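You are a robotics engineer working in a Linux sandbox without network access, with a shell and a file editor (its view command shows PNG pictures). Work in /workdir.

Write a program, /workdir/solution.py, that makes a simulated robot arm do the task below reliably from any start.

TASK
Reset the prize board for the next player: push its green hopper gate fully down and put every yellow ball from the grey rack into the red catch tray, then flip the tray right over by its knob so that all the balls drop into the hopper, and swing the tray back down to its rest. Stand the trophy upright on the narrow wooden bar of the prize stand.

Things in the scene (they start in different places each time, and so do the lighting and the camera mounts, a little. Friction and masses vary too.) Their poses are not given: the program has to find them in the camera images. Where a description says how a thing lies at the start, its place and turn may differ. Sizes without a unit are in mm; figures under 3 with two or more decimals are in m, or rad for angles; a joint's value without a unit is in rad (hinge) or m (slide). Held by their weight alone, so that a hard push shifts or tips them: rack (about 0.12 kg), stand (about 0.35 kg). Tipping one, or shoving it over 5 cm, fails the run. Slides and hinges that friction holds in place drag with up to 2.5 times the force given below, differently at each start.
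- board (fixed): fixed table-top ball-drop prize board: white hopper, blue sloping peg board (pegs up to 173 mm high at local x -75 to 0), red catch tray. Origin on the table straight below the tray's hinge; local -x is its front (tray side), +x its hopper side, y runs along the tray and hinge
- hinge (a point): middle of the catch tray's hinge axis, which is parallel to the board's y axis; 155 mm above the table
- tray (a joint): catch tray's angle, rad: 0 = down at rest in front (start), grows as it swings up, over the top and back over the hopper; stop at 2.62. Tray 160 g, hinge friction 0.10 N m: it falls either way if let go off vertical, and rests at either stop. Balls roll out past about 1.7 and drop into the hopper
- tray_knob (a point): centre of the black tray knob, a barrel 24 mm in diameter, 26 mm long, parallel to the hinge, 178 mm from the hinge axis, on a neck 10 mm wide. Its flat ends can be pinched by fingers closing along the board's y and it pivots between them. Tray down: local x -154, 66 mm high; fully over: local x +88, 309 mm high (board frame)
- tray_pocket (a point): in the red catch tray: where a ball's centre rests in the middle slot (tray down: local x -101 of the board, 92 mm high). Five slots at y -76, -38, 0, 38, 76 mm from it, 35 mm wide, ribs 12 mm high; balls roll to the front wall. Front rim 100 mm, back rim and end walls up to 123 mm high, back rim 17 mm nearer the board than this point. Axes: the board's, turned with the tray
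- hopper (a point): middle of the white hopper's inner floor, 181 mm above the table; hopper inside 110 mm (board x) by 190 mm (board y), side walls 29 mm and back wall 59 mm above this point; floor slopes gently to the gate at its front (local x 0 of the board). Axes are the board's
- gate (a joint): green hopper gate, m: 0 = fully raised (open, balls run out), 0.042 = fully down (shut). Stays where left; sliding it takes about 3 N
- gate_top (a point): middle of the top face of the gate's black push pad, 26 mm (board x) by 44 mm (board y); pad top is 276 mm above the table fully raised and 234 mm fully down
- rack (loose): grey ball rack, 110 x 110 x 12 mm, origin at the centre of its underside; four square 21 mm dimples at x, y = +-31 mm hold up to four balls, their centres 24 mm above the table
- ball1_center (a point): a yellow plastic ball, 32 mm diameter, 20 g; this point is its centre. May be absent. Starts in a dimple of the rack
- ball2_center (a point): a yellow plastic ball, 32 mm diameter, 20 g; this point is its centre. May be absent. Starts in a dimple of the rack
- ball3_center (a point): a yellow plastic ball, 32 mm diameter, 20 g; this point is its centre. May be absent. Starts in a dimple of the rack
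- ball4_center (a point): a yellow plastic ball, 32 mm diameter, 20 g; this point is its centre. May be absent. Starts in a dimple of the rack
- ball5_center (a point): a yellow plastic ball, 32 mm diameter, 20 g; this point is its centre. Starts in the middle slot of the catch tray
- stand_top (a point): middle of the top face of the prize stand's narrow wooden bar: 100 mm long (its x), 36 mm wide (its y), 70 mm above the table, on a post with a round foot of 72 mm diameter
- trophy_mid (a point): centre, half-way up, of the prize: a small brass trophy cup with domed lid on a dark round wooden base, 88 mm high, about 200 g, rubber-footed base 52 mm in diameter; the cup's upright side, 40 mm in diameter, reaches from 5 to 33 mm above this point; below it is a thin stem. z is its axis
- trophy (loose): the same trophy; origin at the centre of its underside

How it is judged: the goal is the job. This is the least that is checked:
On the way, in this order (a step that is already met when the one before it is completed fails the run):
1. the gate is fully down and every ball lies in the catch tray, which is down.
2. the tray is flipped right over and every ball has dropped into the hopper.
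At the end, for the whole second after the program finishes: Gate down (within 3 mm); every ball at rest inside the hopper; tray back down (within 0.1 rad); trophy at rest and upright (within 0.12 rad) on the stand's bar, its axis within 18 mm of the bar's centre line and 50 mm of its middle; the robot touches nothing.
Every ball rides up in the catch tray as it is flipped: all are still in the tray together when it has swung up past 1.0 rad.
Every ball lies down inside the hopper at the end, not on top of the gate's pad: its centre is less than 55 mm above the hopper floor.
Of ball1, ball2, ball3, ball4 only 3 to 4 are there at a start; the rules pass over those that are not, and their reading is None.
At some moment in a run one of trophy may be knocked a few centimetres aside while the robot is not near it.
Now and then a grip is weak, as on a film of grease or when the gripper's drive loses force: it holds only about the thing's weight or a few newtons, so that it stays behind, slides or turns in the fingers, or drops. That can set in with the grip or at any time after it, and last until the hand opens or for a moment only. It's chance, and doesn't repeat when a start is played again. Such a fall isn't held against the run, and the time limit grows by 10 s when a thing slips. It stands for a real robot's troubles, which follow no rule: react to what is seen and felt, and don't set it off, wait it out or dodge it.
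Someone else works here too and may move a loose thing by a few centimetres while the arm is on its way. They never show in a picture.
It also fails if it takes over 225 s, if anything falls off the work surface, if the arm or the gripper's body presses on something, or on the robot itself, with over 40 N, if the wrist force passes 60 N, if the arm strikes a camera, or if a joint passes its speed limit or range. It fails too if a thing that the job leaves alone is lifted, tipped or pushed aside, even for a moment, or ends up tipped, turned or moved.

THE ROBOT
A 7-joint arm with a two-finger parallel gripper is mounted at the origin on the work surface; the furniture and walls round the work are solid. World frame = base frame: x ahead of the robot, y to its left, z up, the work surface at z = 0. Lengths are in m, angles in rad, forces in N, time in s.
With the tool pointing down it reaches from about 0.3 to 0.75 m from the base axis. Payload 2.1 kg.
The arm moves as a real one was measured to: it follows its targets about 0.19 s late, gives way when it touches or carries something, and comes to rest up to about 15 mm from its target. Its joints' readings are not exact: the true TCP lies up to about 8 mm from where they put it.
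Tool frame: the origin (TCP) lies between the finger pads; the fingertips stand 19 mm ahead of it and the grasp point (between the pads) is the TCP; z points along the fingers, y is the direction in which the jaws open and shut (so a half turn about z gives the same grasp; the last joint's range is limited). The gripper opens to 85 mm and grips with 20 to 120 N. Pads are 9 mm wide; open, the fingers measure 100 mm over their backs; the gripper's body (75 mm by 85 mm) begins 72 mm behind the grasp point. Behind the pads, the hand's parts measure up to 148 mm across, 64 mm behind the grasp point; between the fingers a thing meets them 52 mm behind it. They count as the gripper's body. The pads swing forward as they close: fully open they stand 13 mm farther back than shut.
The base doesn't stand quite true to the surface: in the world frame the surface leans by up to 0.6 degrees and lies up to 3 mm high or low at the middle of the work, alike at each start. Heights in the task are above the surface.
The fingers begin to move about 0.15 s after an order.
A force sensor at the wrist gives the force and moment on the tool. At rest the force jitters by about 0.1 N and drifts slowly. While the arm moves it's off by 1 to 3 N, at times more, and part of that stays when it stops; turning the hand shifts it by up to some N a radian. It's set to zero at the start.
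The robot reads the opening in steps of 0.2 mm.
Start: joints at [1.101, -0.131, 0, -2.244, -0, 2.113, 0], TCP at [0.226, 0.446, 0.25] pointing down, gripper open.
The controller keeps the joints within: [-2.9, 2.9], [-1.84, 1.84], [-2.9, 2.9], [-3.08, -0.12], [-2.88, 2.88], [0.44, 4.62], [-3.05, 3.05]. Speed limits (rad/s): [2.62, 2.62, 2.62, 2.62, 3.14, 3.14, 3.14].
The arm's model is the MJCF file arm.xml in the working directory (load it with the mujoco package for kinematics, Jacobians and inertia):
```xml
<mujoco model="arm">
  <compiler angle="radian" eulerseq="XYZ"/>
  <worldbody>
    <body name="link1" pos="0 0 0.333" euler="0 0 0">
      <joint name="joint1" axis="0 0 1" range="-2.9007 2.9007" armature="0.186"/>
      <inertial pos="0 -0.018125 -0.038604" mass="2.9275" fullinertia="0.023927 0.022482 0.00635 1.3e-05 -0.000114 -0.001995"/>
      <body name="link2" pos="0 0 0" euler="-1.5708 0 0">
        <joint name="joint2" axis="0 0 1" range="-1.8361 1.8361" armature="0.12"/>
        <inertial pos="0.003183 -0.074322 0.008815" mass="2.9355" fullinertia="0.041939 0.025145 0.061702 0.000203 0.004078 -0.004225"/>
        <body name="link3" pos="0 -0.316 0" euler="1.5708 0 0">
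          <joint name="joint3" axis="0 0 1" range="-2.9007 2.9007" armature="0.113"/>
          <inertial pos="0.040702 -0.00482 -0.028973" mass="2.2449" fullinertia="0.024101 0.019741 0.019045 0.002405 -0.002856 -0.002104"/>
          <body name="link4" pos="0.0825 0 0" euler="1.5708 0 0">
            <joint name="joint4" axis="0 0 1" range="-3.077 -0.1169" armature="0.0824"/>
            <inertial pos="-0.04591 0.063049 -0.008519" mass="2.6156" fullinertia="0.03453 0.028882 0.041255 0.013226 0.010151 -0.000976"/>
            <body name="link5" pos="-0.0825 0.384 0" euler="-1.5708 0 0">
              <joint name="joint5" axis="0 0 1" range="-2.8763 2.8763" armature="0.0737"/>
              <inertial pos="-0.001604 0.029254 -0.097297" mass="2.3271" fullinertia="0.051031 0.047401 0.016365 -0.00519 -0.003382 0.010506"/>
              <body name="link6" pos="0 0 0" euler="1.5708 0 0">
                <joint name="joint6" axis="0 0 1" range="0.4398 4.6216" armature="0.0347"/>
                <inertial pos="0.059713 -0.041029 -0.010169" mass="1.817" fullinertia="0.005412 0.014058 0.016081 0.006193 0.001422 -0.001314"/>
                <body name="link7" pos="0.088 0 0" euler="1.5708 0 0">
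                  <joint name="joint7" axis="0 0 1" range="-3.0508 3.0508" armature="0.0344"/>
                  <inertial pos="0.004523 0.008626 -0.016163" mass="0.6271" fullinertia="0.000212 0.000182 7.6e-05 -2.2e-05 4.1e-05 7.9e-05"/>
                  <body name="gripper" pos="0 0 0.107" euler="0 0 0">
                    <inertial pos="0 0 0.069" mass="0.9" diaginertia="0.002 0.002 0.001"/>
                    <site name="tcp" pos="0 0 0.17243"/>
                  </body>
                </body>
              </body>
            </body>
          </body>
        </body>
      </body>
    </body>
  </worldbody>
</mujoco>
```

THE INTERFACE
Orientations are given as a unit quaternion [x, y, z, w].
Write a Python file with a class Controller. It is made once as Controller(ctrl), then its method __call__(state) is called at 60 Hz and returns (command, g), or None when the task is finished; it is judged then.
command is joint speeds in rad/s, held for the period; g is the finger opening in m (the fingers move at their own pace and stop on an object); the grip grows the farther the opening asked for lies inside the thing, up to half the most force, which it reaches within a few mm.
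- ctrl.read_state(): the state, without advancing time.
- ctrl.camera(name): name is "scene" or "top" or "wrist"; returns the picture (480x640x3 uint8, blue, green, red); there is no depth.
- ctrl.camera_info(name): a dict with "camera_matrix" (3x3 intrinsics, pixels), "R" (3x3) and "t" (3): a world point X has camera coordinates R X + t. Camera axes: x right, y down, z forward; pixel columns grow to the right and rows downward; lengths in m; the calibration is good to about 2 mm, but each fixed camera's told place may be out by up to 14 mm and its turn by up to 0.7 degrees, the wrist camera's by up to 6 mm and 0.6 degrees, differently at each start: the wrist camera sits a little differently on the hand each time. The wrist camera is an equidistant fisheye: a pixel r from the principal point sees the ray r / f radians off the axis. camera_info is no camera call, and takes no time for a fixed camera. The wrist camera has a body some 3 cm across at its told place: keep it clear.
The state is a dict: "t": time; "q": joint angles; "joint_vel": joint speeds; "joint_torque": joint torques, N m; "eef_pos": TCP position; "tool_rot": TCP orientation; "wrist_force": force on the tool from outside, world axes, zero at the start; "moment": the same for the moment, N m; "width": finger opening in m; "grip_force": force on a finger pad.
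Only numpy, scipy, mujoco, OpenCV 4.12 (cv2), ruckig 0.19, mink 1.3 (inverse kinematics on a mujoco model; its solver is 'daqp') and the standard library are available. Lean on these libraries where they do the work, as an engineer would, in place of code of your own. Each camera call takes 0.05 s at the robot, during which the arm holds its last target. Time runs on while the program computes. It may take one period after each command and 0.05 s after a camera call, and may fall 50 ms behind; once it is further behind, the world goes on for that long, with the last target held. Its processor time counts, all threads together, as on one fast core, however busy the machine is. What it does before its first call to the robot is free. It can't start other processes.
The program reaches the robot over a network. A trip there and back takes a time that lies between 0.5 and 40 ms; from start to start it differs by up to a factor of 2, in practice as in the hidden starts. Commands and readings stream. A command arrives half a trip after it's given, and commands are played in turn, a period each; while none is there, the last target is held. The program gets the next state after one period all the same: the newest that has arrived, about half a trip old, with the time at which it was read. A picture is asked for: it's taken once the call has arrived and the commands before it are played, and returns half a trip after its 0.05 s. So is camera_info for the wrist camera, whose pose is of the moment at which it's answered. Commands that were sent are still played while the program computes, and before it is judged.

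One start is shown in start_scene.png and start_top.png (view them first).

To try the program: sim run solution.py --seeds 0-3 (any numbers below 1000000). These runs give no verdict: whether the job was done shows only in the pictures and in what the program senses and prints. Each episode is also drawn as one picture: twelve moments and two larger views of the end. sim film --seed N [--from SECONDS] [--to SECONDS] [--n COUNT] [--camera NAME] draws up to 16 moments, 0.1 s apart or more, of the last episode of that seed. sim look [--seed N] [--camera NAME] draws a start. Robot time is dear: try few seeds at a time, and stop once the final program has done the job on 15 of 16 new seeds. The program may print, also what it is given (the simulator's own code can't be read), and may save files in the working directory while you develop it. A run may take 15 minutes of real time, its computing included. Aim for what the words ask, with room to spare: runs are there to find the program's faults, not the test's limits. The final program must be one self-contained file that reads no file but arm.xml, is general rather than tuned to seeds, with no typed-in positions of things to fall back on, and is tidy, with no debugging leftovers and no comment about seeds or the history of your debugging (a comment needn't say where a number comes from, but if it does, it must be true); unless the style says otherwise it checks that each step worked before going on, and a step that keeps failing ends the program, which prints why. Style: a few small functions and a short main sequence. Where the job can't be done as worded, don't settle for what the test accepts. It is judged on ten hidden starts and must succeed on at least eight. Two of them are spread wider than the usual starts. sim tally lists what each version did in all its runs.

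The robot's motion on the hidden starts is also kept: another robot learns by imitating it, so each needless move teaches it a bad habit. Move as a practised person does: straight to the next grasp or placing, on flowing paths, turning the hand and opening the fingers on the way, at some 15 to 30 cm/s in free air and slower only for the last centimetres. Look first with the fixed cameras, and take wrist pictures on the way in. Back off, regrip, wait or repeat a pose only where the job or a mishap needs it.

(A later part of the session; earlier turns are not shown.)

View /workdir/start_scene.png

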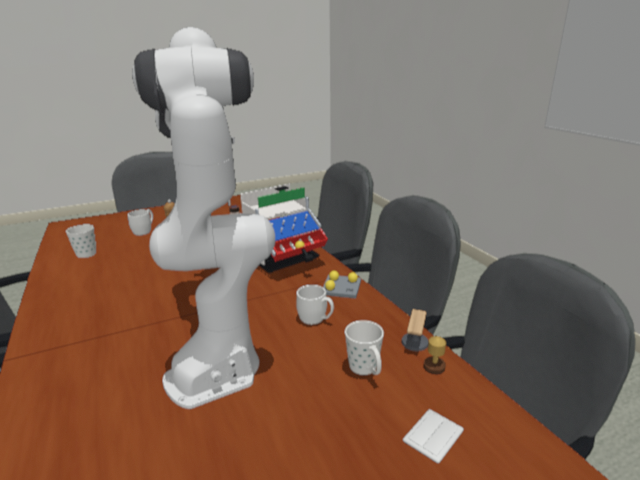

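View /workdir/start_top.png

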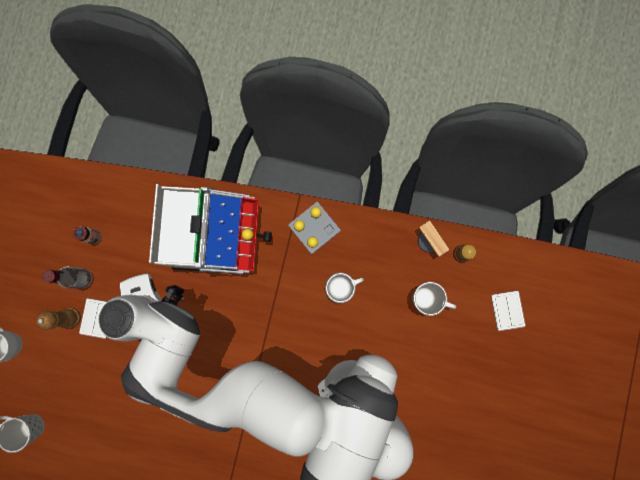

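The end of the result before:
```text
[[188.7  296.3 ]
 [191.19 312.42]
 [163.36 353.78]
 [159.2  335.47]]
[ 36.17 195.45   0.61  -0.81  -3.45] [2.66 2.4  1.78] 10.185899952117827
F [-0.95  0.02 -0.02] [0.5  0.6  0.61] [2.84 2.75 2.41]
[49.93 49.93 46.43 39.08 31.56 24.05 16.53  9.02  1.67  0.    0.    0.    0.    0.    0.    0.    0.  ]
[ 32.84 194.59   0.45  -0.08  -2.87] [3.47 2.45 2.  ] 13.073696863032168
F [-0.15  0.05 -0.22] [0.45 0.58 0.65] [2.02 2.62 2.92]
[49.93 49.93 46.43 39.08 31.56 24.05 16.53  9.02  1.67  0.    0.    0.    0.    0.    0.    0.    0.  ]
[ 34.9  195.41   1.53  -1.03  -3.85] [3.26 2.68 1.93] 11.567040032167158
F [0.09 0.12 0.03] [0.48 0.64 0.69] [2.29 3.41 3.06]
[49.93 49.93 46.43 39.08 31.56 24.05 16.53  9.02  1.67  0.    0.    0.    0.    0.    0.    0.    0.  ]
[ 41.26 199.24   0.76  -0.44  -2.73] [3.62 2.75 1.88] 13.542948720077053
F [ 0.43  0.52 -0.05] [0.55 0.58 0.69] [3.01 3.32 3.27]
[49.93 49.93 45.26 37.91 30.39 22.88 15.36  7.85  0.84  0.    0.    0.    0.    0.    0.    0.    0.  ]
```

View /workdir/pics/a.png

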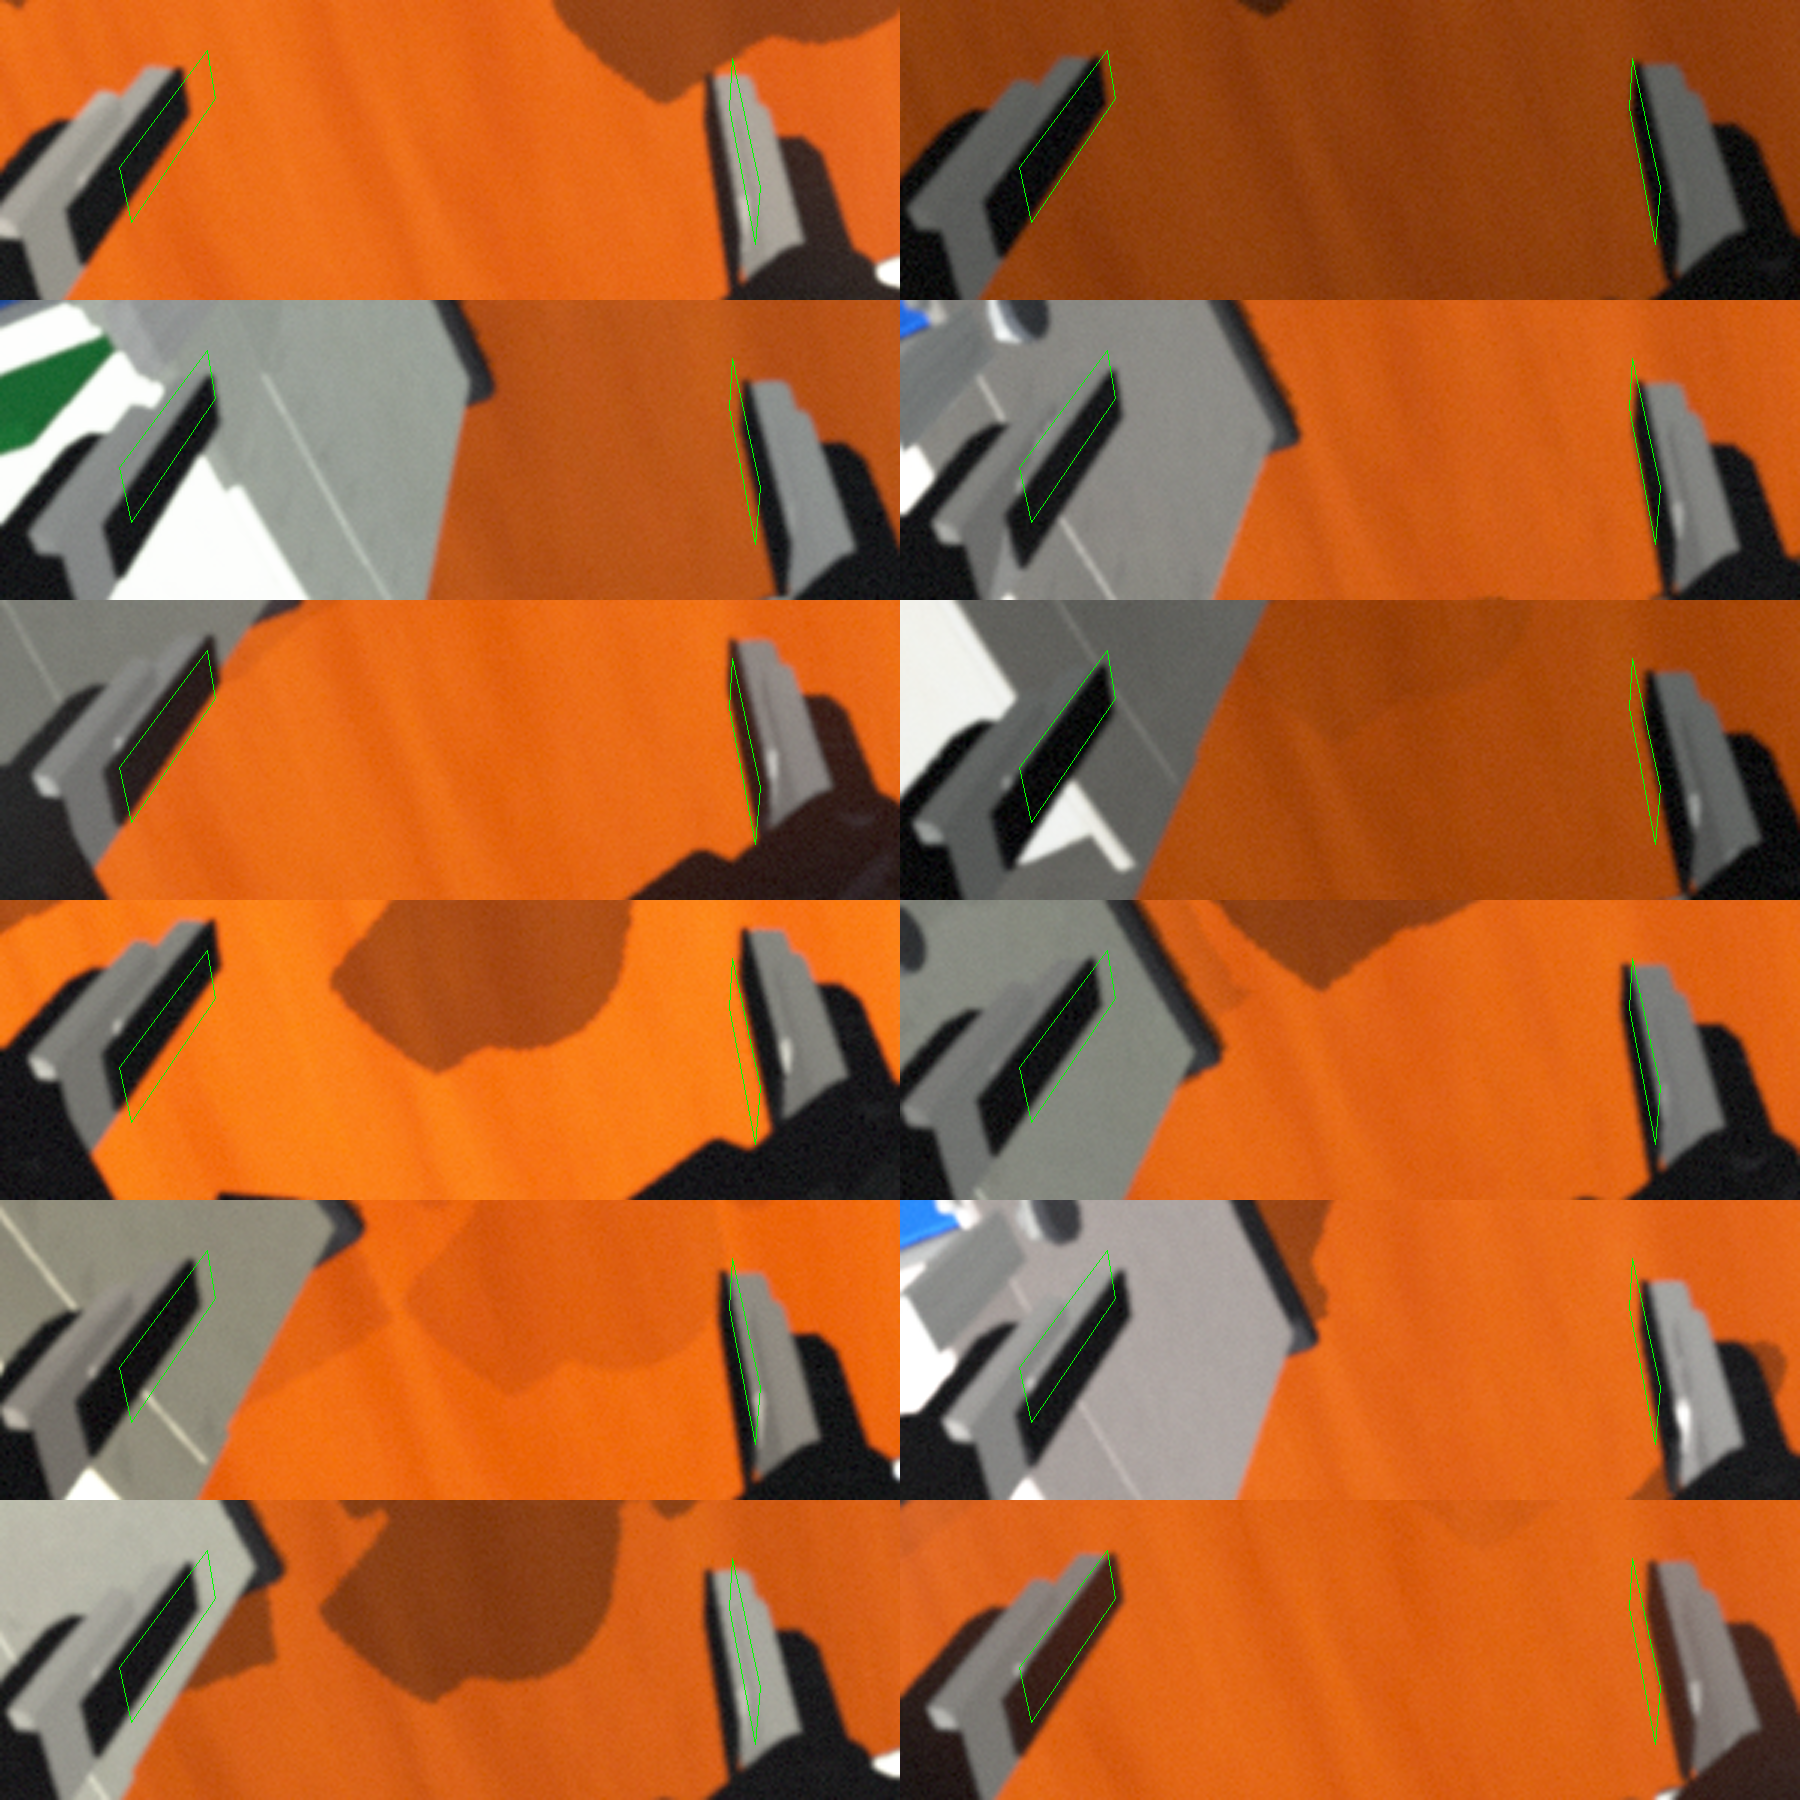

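```bash
cd /workdir; cat > v0.py <<'E'
import pickle,glob,cv2,numpy as np,time
from scipy.spatial.transform import Rotation as Ro
from scipy.optimize import least_squares
np.set_printoptions(precision=1,suppress=True,linewidth=200)
class View:
    def __init__(self, image, K, R, eye, fisheye):
        self.image, self.R, self.eye, self.fisheye = image, R, eye, fisheye
        self.f, self.centre = K[0, 0], K[:2, 2]
        self.hsv = cv2.cvtColor(image, cv2.COLOR_BGR2HSV)
    def rays(self, pixels):
        xy = (np.asarray(pixels, float) - self.centre) / self.f
        r = np.linalg.norm(xy, axis=-1, keepdims=True) + 1e-9
        angle = r if self.fisheye else np.arctan(r)
        return np.concatenate([xy / r * np.sin(angle), np.cos(angle)], -1) @ self.R
    def pixels(self, points):
        p = (np.asarray(points) - self.eye) @ self.R.T
        r = np.linalg.norm(p[..., :2], axis=-1, keepdims=True) + 1e-9
        angle = np.arctan2(r, p[..., 2:])
        return self.centre + self.f * p[..., :2] / r * (angle if self.fisheye else np.tan(angle))
    def on_level(self, pixels, z):
        d = self.rays(pixels)
        return self.eye + d * (z - self.eye[2]) / d[..., 2:]
def calib(view):
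    "view in tool frame"
    k=4;A=[];b=[];sc=[]
    light=np.log(view.hsv[...,2].astype(np.float32)+20)
    for s in(-1,1):
        box=np.array([[x,s*y,z] for x in(-.0045,.0045) for y in(.0427,.0437) for z in(.006,-.032)])
        px=view.pixels(box);tip=px[0];lo=np.int32(tip)-[24,6]
        m=np.zeros((32*k,40*k),np.uint8);cv2.fillConvexPoly(m,cv2.convexHull(np.int32(np.round(((px-lo+.5)*k-.5)*16))),1,shift=4)
        ring=cv2.dilate(m,cv2.getStructuringElement(cv2.MORPH_ELLIPSE,(4*k+1,)*2))-m
        core=m-cv2.erode(m,cv2.getStructuringElement(cv2.MORPH_ELLIPSE,(4*k+1,)*2))
        T=np.float32(ring/ring.sum()-core/core.sum())
        roi=cv2.resize(light[lo[1]-22:lo[1]+54,lo[0]-22:lo[0]+62],None,fx=k,fy=k,interpolation=cv2.INTER_CUBIC)
        _,v,_,at=cv2.minMaxLoc(cv2.matchTemplate(roi,T,cv2.TM_CCORR));sc.append(v)
        d=view.rays(tip+np.array(at)/k-22);N=np.eye(3)-np.outer(d,d);A.append(N);b.append(N@box[0])
    x,res,*_=np.linalg.lstsq(np.vstack(A),np.hstack(b),rcond=None)
    return x,np.sqrt(res[0]),sc
def toolview(im,i,st):
    R=Ro.from_quat(st['tool_rot']).as_matrix()
    return View(im,i['camera_matrix'],i['R']@R,R.T@(-i['R'].T@i['t']-st['eef_pos']),True)
def sphere(v,c):
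    px=c[:,0].astype(float);m=px.mean(0);n=px-m;n/=np.linalg.norm(n,axis=1)[:,None]
    d=v.rays(px+.45*n);w=np.linalg.lstsq(d,np.ones(len(d)),rcond=None)[0]
    cs=1/np.linalg.norm(w);return v.eye+w*cs*.016/np.sqrt(1-cs*cs),w*cs,np.std(np.arccos(d@w*cs))*v.f
if __name__=='__main__':
  for f in glob.glob('d/g*'):
    d=pickle.load(open(f,'rb'));v=toolview(d['wrist'],d['wrist_i'],d['st']);t=time.time();x,r,sc=calib(v);print((x-v.eye)*1e3,'%.2f'%(r*1e3),np.array(sc),time.time()-t)
  for fn in glob.glob('d/s*.pkl'):
    log,pics=pickle.load(open(fn,'rb'));W=[p for p in pics if p['n']=='wrist'];print(fn)
    tv=toolview(W[0]['im'],W[0]['i'],W[0]['c'])
    E=[calib(toolview(p['im'],W[0]['i'],W[0]['c']))[0] for p in W[:8]];print((np.array(E)-tv.eye).T*1e3)
    for p in W[1:15]:
      for key in ('ab' if p['tag']=='mv' else 'b'):
        st=p[key];R=Ro.from_quat(st['tool_rot']).as_matrix()
        v=View(p['im'],p['i']['camera_matrix'],tv.R@R.T,st['eef_pos']+R@E[0],True)
        m=cv2.inRange(v.hsv,(21,130,50),(36,255,255));out=[]
        for c in cv2.findContours(m,cv2.RETR_EXTERNAL,cv2.CHAIN_APPROX_NONE)[0]:
            if len(c)<40:continue
            X,d,e=sphere(v,c)
            if e<.6: out.append(X*1e3)
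        out.sort(key=lambda X:-X[1]);print('%6s'%p['tag'],key,*out[:3])
E
python v0.py
```

```text
[-2.9  1.6  4. ] 0.68 [0.8 0.7] 0.01054525375366211
[ 1.6 -0.  -2.7] 0.51 [0.6 0.6] 0.004387617111206055
[-2.8 -4.   4.1] 1.47 [0.6 0.8] 0.0038423538208007812
[0.9 0.1 5. ] 0.00 [0.8 0.8] 0.0034308433532714844
[-1.7 -1.8  4.2] 2.16 [0.8 0.8] 0.0034894943237304688
[-5.2  2.   0.3] 1.26 [0.8 0.7] 0.0038700103759765625
[-0.1 -1.6  3.1] 0.04 [0.8 0.7] 0.0036618709564208984
[1.  2.4 2.9] 0.29 [0.5 0.5] 0.004108428955078125
[5.1 1.5 0.4] 0.50 [0.9 0.8] 0.0034928321838378906
[-4.3 -3.8  0.3] 1.75 [0.7 0.8] 0.003931760787963867
[-4.1  0.9  0.9] 0.44 [0.8 0.7] 0.003700733184814453
[0.2 1.8 6.5] 0.32 [0.8 0.7] 0.0040836334228515625
d/s3841.pkl
[[-2.9 -3.2 -3.3 -3.3 -3.1 -3.1 -3.3 -3.3]
 [ 1.6  1.5  1.6  1.5  1.7  1.7  1.6  1.6]
 [ 4.   3.3  3.3  3.   3.7  3.7  3.3  3.3]]
    mv a [387.1 301.2  88.3] [488.2 165.8  24.2] [431.2 140.1  20.3]
    mv b [396.2 301.9  89.3] [499.8 168.4  25.3] [443.4 141.6  21.3]
 board b [385.2 297.2  80.3] [488.5 159.4  15. ]
    mv a [384.4 297.6  81.3] [488.1 159.6  14.6]
    mv b [388.3 294.4  77.8] [491.8 156.2  11.3]
 board b [381.4 296.   84.4] [485.6 158.   14. ]
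    mv a [381.3 295.9  83.1] [484.5 158.6  16.5]
    mv b [382.  290.1  80.7] [485.2 152.8  14.1]
 board b [377.6 296.7  87.7] [481.2 159.9  16.8] [422.6 134.8  15.6]
    mv a [377.1 296.2  89.5] [480.6 159.9  17.6] [422.2 134.9  16.4]
    mv b [377.3 296.3  83.5] [480.9 160.1  11.6] [422.5 135.1  10.2]
 board b [374.1 297.4  91.2] [477.5 162.   20.9] [419.7 136.6  18.1]
    mv a [373.6 297.6  92.2] [477.2 162.7  21.4] [419.3 137.   18.3]
    mv b [374.1 292.4  87.1] [477.8 157.4  16.3] [419.8 131.8  13.2]
 board b [370.5 298.2  90.7] [473.9 163.3  22.3] [415.6 138.2  23.2]
    mv a [475.  162.2  22.1] [416.9 136.9  22.6] [500.6 104.1  22.6]
    mv b [478.5 156.   22.1] [420.4 130.6  22.6] [504.2  97.9  22.7]
  rack b [470.5 161.4  16.4] [412.  135.3  16.3] [496.1 102.5  18.2]
    mv a [469.9 160.8  18.4] [411.7 135.6  15.8] [495.8 102.6  18.1]
    mv b [470.4 160.9  13.1] [412.2 135.7  10.6] [496.3 102.7  12.8]
  rack b [466.7 161.5  23.6] [491.9 103.7  25.5] [434.6  78.5  23.7]
d/s4123.pkl
[[ 0.7  0.4  0.4  0.5  0.5  0.2  0.3  0.2]
 [ 0.1 -0.1 -0.2 -0.2  0.   0.  -0.1 -0.1]
 [ 4.8  3.6  3.9  4.1  4.4  4.5  3.4  3.7]]
    mv a [521.4  73.9  18.9]
    mv b [531.9  71.7  19.7]
 board b [431.6 173.1  78.9] [455.4  73.   -0.9] [518.4  66.8   7.3]
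    mv a [431.4 173.   78.4] [455.   72.7  -1.7] [517.9  66.9   7.5]
    mv b [434.4 170.4  75.1] [458.   70.   -4.9] [520.9  64.2   4.2]
 board b [427.9 172.7  77.3] [450.8  72.5  -0.7] [515.   65.9   6. ]
    mv a [427.5 172.7  77.2] [450.5  72.6  -0.4] [514.4  66.3   6.7]
    mv b [428.4 166.5  75.1] [451.2  66.3  -2.5] [515.1  60.    4.6]
 board b [423.5 174.8  80.7] [446.4  77.1   0.7] [511.9  69.    2.9]
    mv a [423.4 175.1  80.6] [445.5  77.2   5.8] [510.8  69.3   7.5]
    mv b [423.7 175.2  73.4] [446.1  77.5  -1.5] [511.4  69.5   0.5]
 board b [421.2 176.6  84.9] [443.4  79.4  12.3] [507.8  72.   14.3]
    mv a [420.9 176.6  85. ] [442.8  79.4  13. ] [506.9  72.   15.9]
    mv b [421.2 171.8  81.5] [443.2  74.7   9.5] [507.3  67.3  12.4]
 board b [438.9  80.1  22.1] [502.9  73.9  20. ] [433.2  17.5  14.1]
    mv a [418.3 175.8  88.3] [439.7  78.8  21.2] [503.7  72.5  18. ]
    mv b [420.5 169.9  88.7] [442.   72.8  21.6] [506.   66.6  18.4]
  rack b [436.6  78.7  16.6] [500.5  71.7  17.7] [429.6  15.1  20.2]
    mv a [436.2  78.7  18. ] [500.3  71.8  18.6] [429.3  15.4  19.8]
    mv b [436.7  78.8  11.8] [500.7  71.9  12.3] [429.8  15.4  13.5]
  rack b [427.8  17.   22.4] [490.2  10.1  24.1] [446.9 -60.  107. ]
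d/s4375.pkl
[[-4.2 -4.4 -4.5 -4.5 -4.3 -4.2 -4.5 -4.4]
 [ 0.9  0.8  0.8  0.8  0.9  0.8  0.8  0.7]
 [ 0.9  0.2 -0.  -0.   0.4  0.7  0.2  0.5]]
    mv a [440.4 302.3  78.9] [457.3 148.3  13.7] [516.7 136.1  20. ]
    mv b [450.8 304.1  79.8] [470.2 150.4  14.5] [529.8 139.2  20.9]
 board b [433.3 297.2  78.5]
    mv a [433.3 296.7  78.6]
    mv b [436.1 293.9  75.5]
 board b [430.1 296.5  81.5]
    mv a [429.9 296.1  81.1]
    mv b [431.1 289.5  78.3]
 board b [427.1 299.2  80.7] [447.9 142.5  12. ] [510.9 128.3  12.4]
    mv a [426.9 299.1  81.6] [447.9 142.4  10.4] [510.4 128.6  13.4]
    mv b [426.9 299.1  75.6] [448.1 142.5   4.2] [510.6 128.7   7.3]
 board b [425.2 300.3  86.6] [446.4 145.   18. ] [509.2 130.6  16.2]
    mv a [425.  300.   86.2] [446.3 144.8  17.3] [509.  130.3  16.1]
    mv b [425.5 294.8  81.2] [446.8 139.6  12.3] [509.5 125.2  11. ]
 board b [422.7 303.   86.5] [444.  146.8  17.7] [506.3 133.1  19.5]
    mv a [444.9 145.3  15.7] [507.5 131.4  16.9] [431.   83.1  18.1]
    mv b [446.8 138.8  15.1] [509.4 124.9  16.2] [432.9  76.6  17.6]
  rack b [440.7 147.9  11.6] [503.5 133.7  14. ] [426.7  84.4  15.1]
    mv a [440.5 147.9  12.2] [503.4 133.8  14.2] [426.5  84.7  14.5]
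    mv b [439.9 147.7   7.1] [502.8 133.6   9.2] [425.9  84.5   9.3]
  rack b [425.6  86.8  18.8]
d/s4047.pkl
[[-2.7 -3.2 -3.1 -3.2 -2.4 -2.4 -4.2 -4.1]
 [-4.1 -4.2 -4.1 -4.1 -4.3 -4.3 -3.4 -3.4]
 [ 3.7  2.5  3.1  3.2  1.8  1.8  6.7  6.9]]
    mv a
    mv b
 board b [449.8 134.5  58.1]
    mv a [448.5 135.6  61.2]
    mv b [451.9 132.6  57.5]
 board b [442.3 136.2  69.8]
    mv a [441.6 137.2  70.2] [506.2   2.7  14.4]
    mv b [442.7 128.8  67.3] [507.1  -5.7  11.5]
 board b [436.4 140.   79.1] [502.5   3.5  13.7] [436.6 -58.7  14.3]
    mv a [436.2 140.1  80.3] [501.9   3.9  16.5] [436.3 -58.8  14.9]
    mv b [436.6 140.3  73.5] [502.5   4.1   9.7] [437.  -58.6   7.9]
 board b [433.3 141.3  87.3] [499.8   6.8  20.3]
    mv a [432.9 141.8  88. ] [499.7   7.2  19.8]
    mv b [433.3 136.4  84. ] [500.2   1.9  15.8]
 board b [430.  143.2  87.5] [495.7   8.4  23.4] [431.9 -54.   20.1]
    mv a [430.9 143.5  85.3] [496.9   7.8  20. ] [432.  -54.6  19.1]
    mv b [432.6 135.8  85.3] [498.7   0.1  20.1] [433.8 -62.3  19.2]
  rack b [491.5   6.   19.8] [427.  -55.7  16.4] [490.5 -57.1  19.4]
    mv a [491.5   6.5  19.3] [426.6 -55.7  18.2] [490.  -57.2  21.2]
    mv b [492.    6.4  13.5] [427.2 -55.8  12.4] [490.6 -57.2  15.3]
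  rack b [425.5 -53.7  21.8] [488.7 -54.7  22.8]
```

```bash
cd /workdir; cat > v1.py <<'E'
from v0 import *
np.set_printoptions(precision=2)
for fn in glob.glob('d/s*.pkl'):
    log,pics=pickle.load(open(fn,'rb'));W=[p for p in pics if p['n']=='wrist'];print(fn)
    tv=toolview(W[0]['im'],W[0]['i'],W[0]['c']);E=calib(tv)[0]
    obs=[];B=[]
    for p in W[1:15][::-1]:
        st=p['a'];R=Ro.from_quat(st['tool_rot']).as_matrix()
        if p['tag']=='mv':continue
        print(st['eef_pos']*1e3,np.degrees((Ro.from_matrix(R)*Ro.from_euler('xz',[np.pi,np.pi/2]).inv()).as_rotvec()))
        v=View(p['im'],p['i']['camera_matrix'],tv.R@R.T,st['eef_pos']+R@E,True)
        m=cv2.inRange(v.hsv,(21,130,50),(36,255,255))
        for c in cv2.findContours(m,cv2.RETR_EXTERNAL,cv2.CHAIN_APPROX_NONE)[0]:
            if len(c)<40:continue
            X,d,e=sphere(v,c)
            if e>.6 or X[2]>.1: continue
            k=[j for j,b in enumerate(B) if np.linalg.norm((b-X)[:2])<.03]
            if not k:B.append(X);k=[len(B)-1]
            obs.append((k[0],R,v.eye,R.T@d,np.linalg.norm(X-v.eye)))
    def res(x,full=False):
        C=Ro.from_rotvec(x[:3]).as_matrix();P=x[3:].reshape(-1,3);o=[]
        for k,R,eye,d,L in obs:
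            w=R@C@d;q=P[k]-eye;o.append([*(q-w*(w@q)),(w@q-L)*(1 if full else .01),L][:5 if full else 4])
        return np.array(o)*1e3
    r=least_squares(lambda x:res(x).ravel(),np.r_[0,0,0,np.ravel(B)])
    print('rot',np.degrees(r.x[:3]),'cam',tv.R@np.degrees(r.x[:3]),'rms',r.fun.std());print(r.x[3:].reshape(-1,3)*1e3);f=res(r.x,1);print(f[:,3]/f[:,4]*100)
E
python v1.py
```

```text
d/s3841.pkl
[444.3  116.75  96.43] [-0.19  0.67 -0.94]
[445.2  117.12 196.91] [ 0.24 -0.74 -0.93]
[385.1  237.35 145.83] [-0.47  0.79 -0.93]
[383.72 294.99 196.61] [-0.45  0.6  -0.98]
[386.33 297.   297.7 ] [-0.54  0.75 -0.98]
[383.7  395.29 327.28] [-0.5   0.48 -0.95]
[334.8  415.33 375.5 ] [ 0.67 -0.51 -0.98]
rot [1.24 0.67 2.22] cam [-0.67  0.55  2.48] rms 0.3152827341492124
[[467.46 162.4   21.75]
 [490.47 103.53  22.41]
 [432.11  80.67  21.11]
 [409.41 139.07  20.1 ]
 [372.39 300.31  91.33]]
[ 0.83  0.97  1.26 -1.41 -0.71 -1.47 -0.14  0.31 -0.64  0.7  -0.65 -0.9   0.26 -1.16 -1.21 -0.93 -0.79 -1.88 -1.53 -2.04 -2.45 -1.9  -2.53 -2.92 -2.36]
d/s4123.pkl
[449.16  30.89  96.47] [-0.05  0.7  -0.94]
[450.7   31.16 196.47] [ 0.12 -0.8  -0.94]
[411.01 100.24 149.34] [-0.11  0.64 -0.93]
[411.15 159.2  196.96] [-0.23  0.74 -0.96]
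[414.27 160.36 297.87] [-0.29  0.95 -0.97]
[410.63 259.4  326.48] [-0.34  0.65 -0.92]
[368.49 284.8  377.45] [ 0.32 -0.26 -0.94]
rot [0.86 0.92 2.27] cam [-0.92  0.18  2.42] rms 0.26147270737621786
[[427.42  20.25  23.2 ]
 [489.27  10.65  23.96]
 [437.33  82.74  20.4 ]
 [499.59  72.86  21.39]
 [421.17 177.65  89.47]]
[ 0.06 -0.01 -0.57 -0.88 -0.6  -0.43  0.66 -0.87 -3.45 -2.54 -1.38 -2.66 -2.7  -3.95 -3.03 -2.11 -4.6  -4.6  -5.37 -5.02 -3.21 -4.93 -3.98 -2.77 -4.72 -3.58]
d/s4375.pkl
[454.61 123.29  96.35] [-0.19  0.66 -0.92]
[463.6  125.81 195.29] [ 0.04 -0.08 -0.92]
[439.07 244.13 145.64] [-0.42  0.74 -0.95]
[437.58 301.96 196.03] [-0.43  0.61 -0.99]
[440.53 304.01 297.16] [-0.5   0.73 -0.99]
[437.01 401.95 326.63] [-0.48  0.49 -0.96]
[388.28 422.45 375.65] [ 0.59 -0.53 -0.98]
rot [0.67 0.91 1.73] cam [-0.91  0.15  1.85] rms 0.18341930532580247
[[424.61  89.76  21.66]
 [440.09 150.48  21.73]
 [500.98 135.02  21.9 ]
 [424.77 302.97  92.22]]
[-0.94 -2.51 -2.15 -1.7  -1.84 -1.61 -1.37 -1.09 -1.65 -1.58 -2.39 -2.79 -2.57 -2.71 -2.33 -2.82 -3.36]
d/s4047.pkl
[442.18 -12.85  96.62] [ 0.02  0.71 -0.97]
[443.45 -12.74 196.48] [ 0.04 -0.7  -0.97]
[403.38  96.96 149.51] [-0.1   0.63 -0.92]
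[403.51 155.78 197.12] [-0.22  0.74 -0.96]
[406.6  156.92 297.97] [-0.28  0.96 -0.96]
[403.02 256.1  326.86] [-0.33  0.65 -0.91]
[360.74 281.3  377.47] [ 0.3  -0.21 -0.93]
rot [0.67 1.11 2.46] cam [-1.11 -0.06  2.55] rms 0.19536093659237638
[[487.62 -53.99  23.11]
 [425.06 -50.01  21.48]
 [491.77   8.59  22.64]
 [432.99 142.95  91.39]]
[-0.22  0.42 -0.5  -1.16 -1.3  -1.04 -0.3  -0.73 -1.2  -1.28 -1.47 -3.14 -2.66 -2.76 -2.33 -5.63 -7.62]
```

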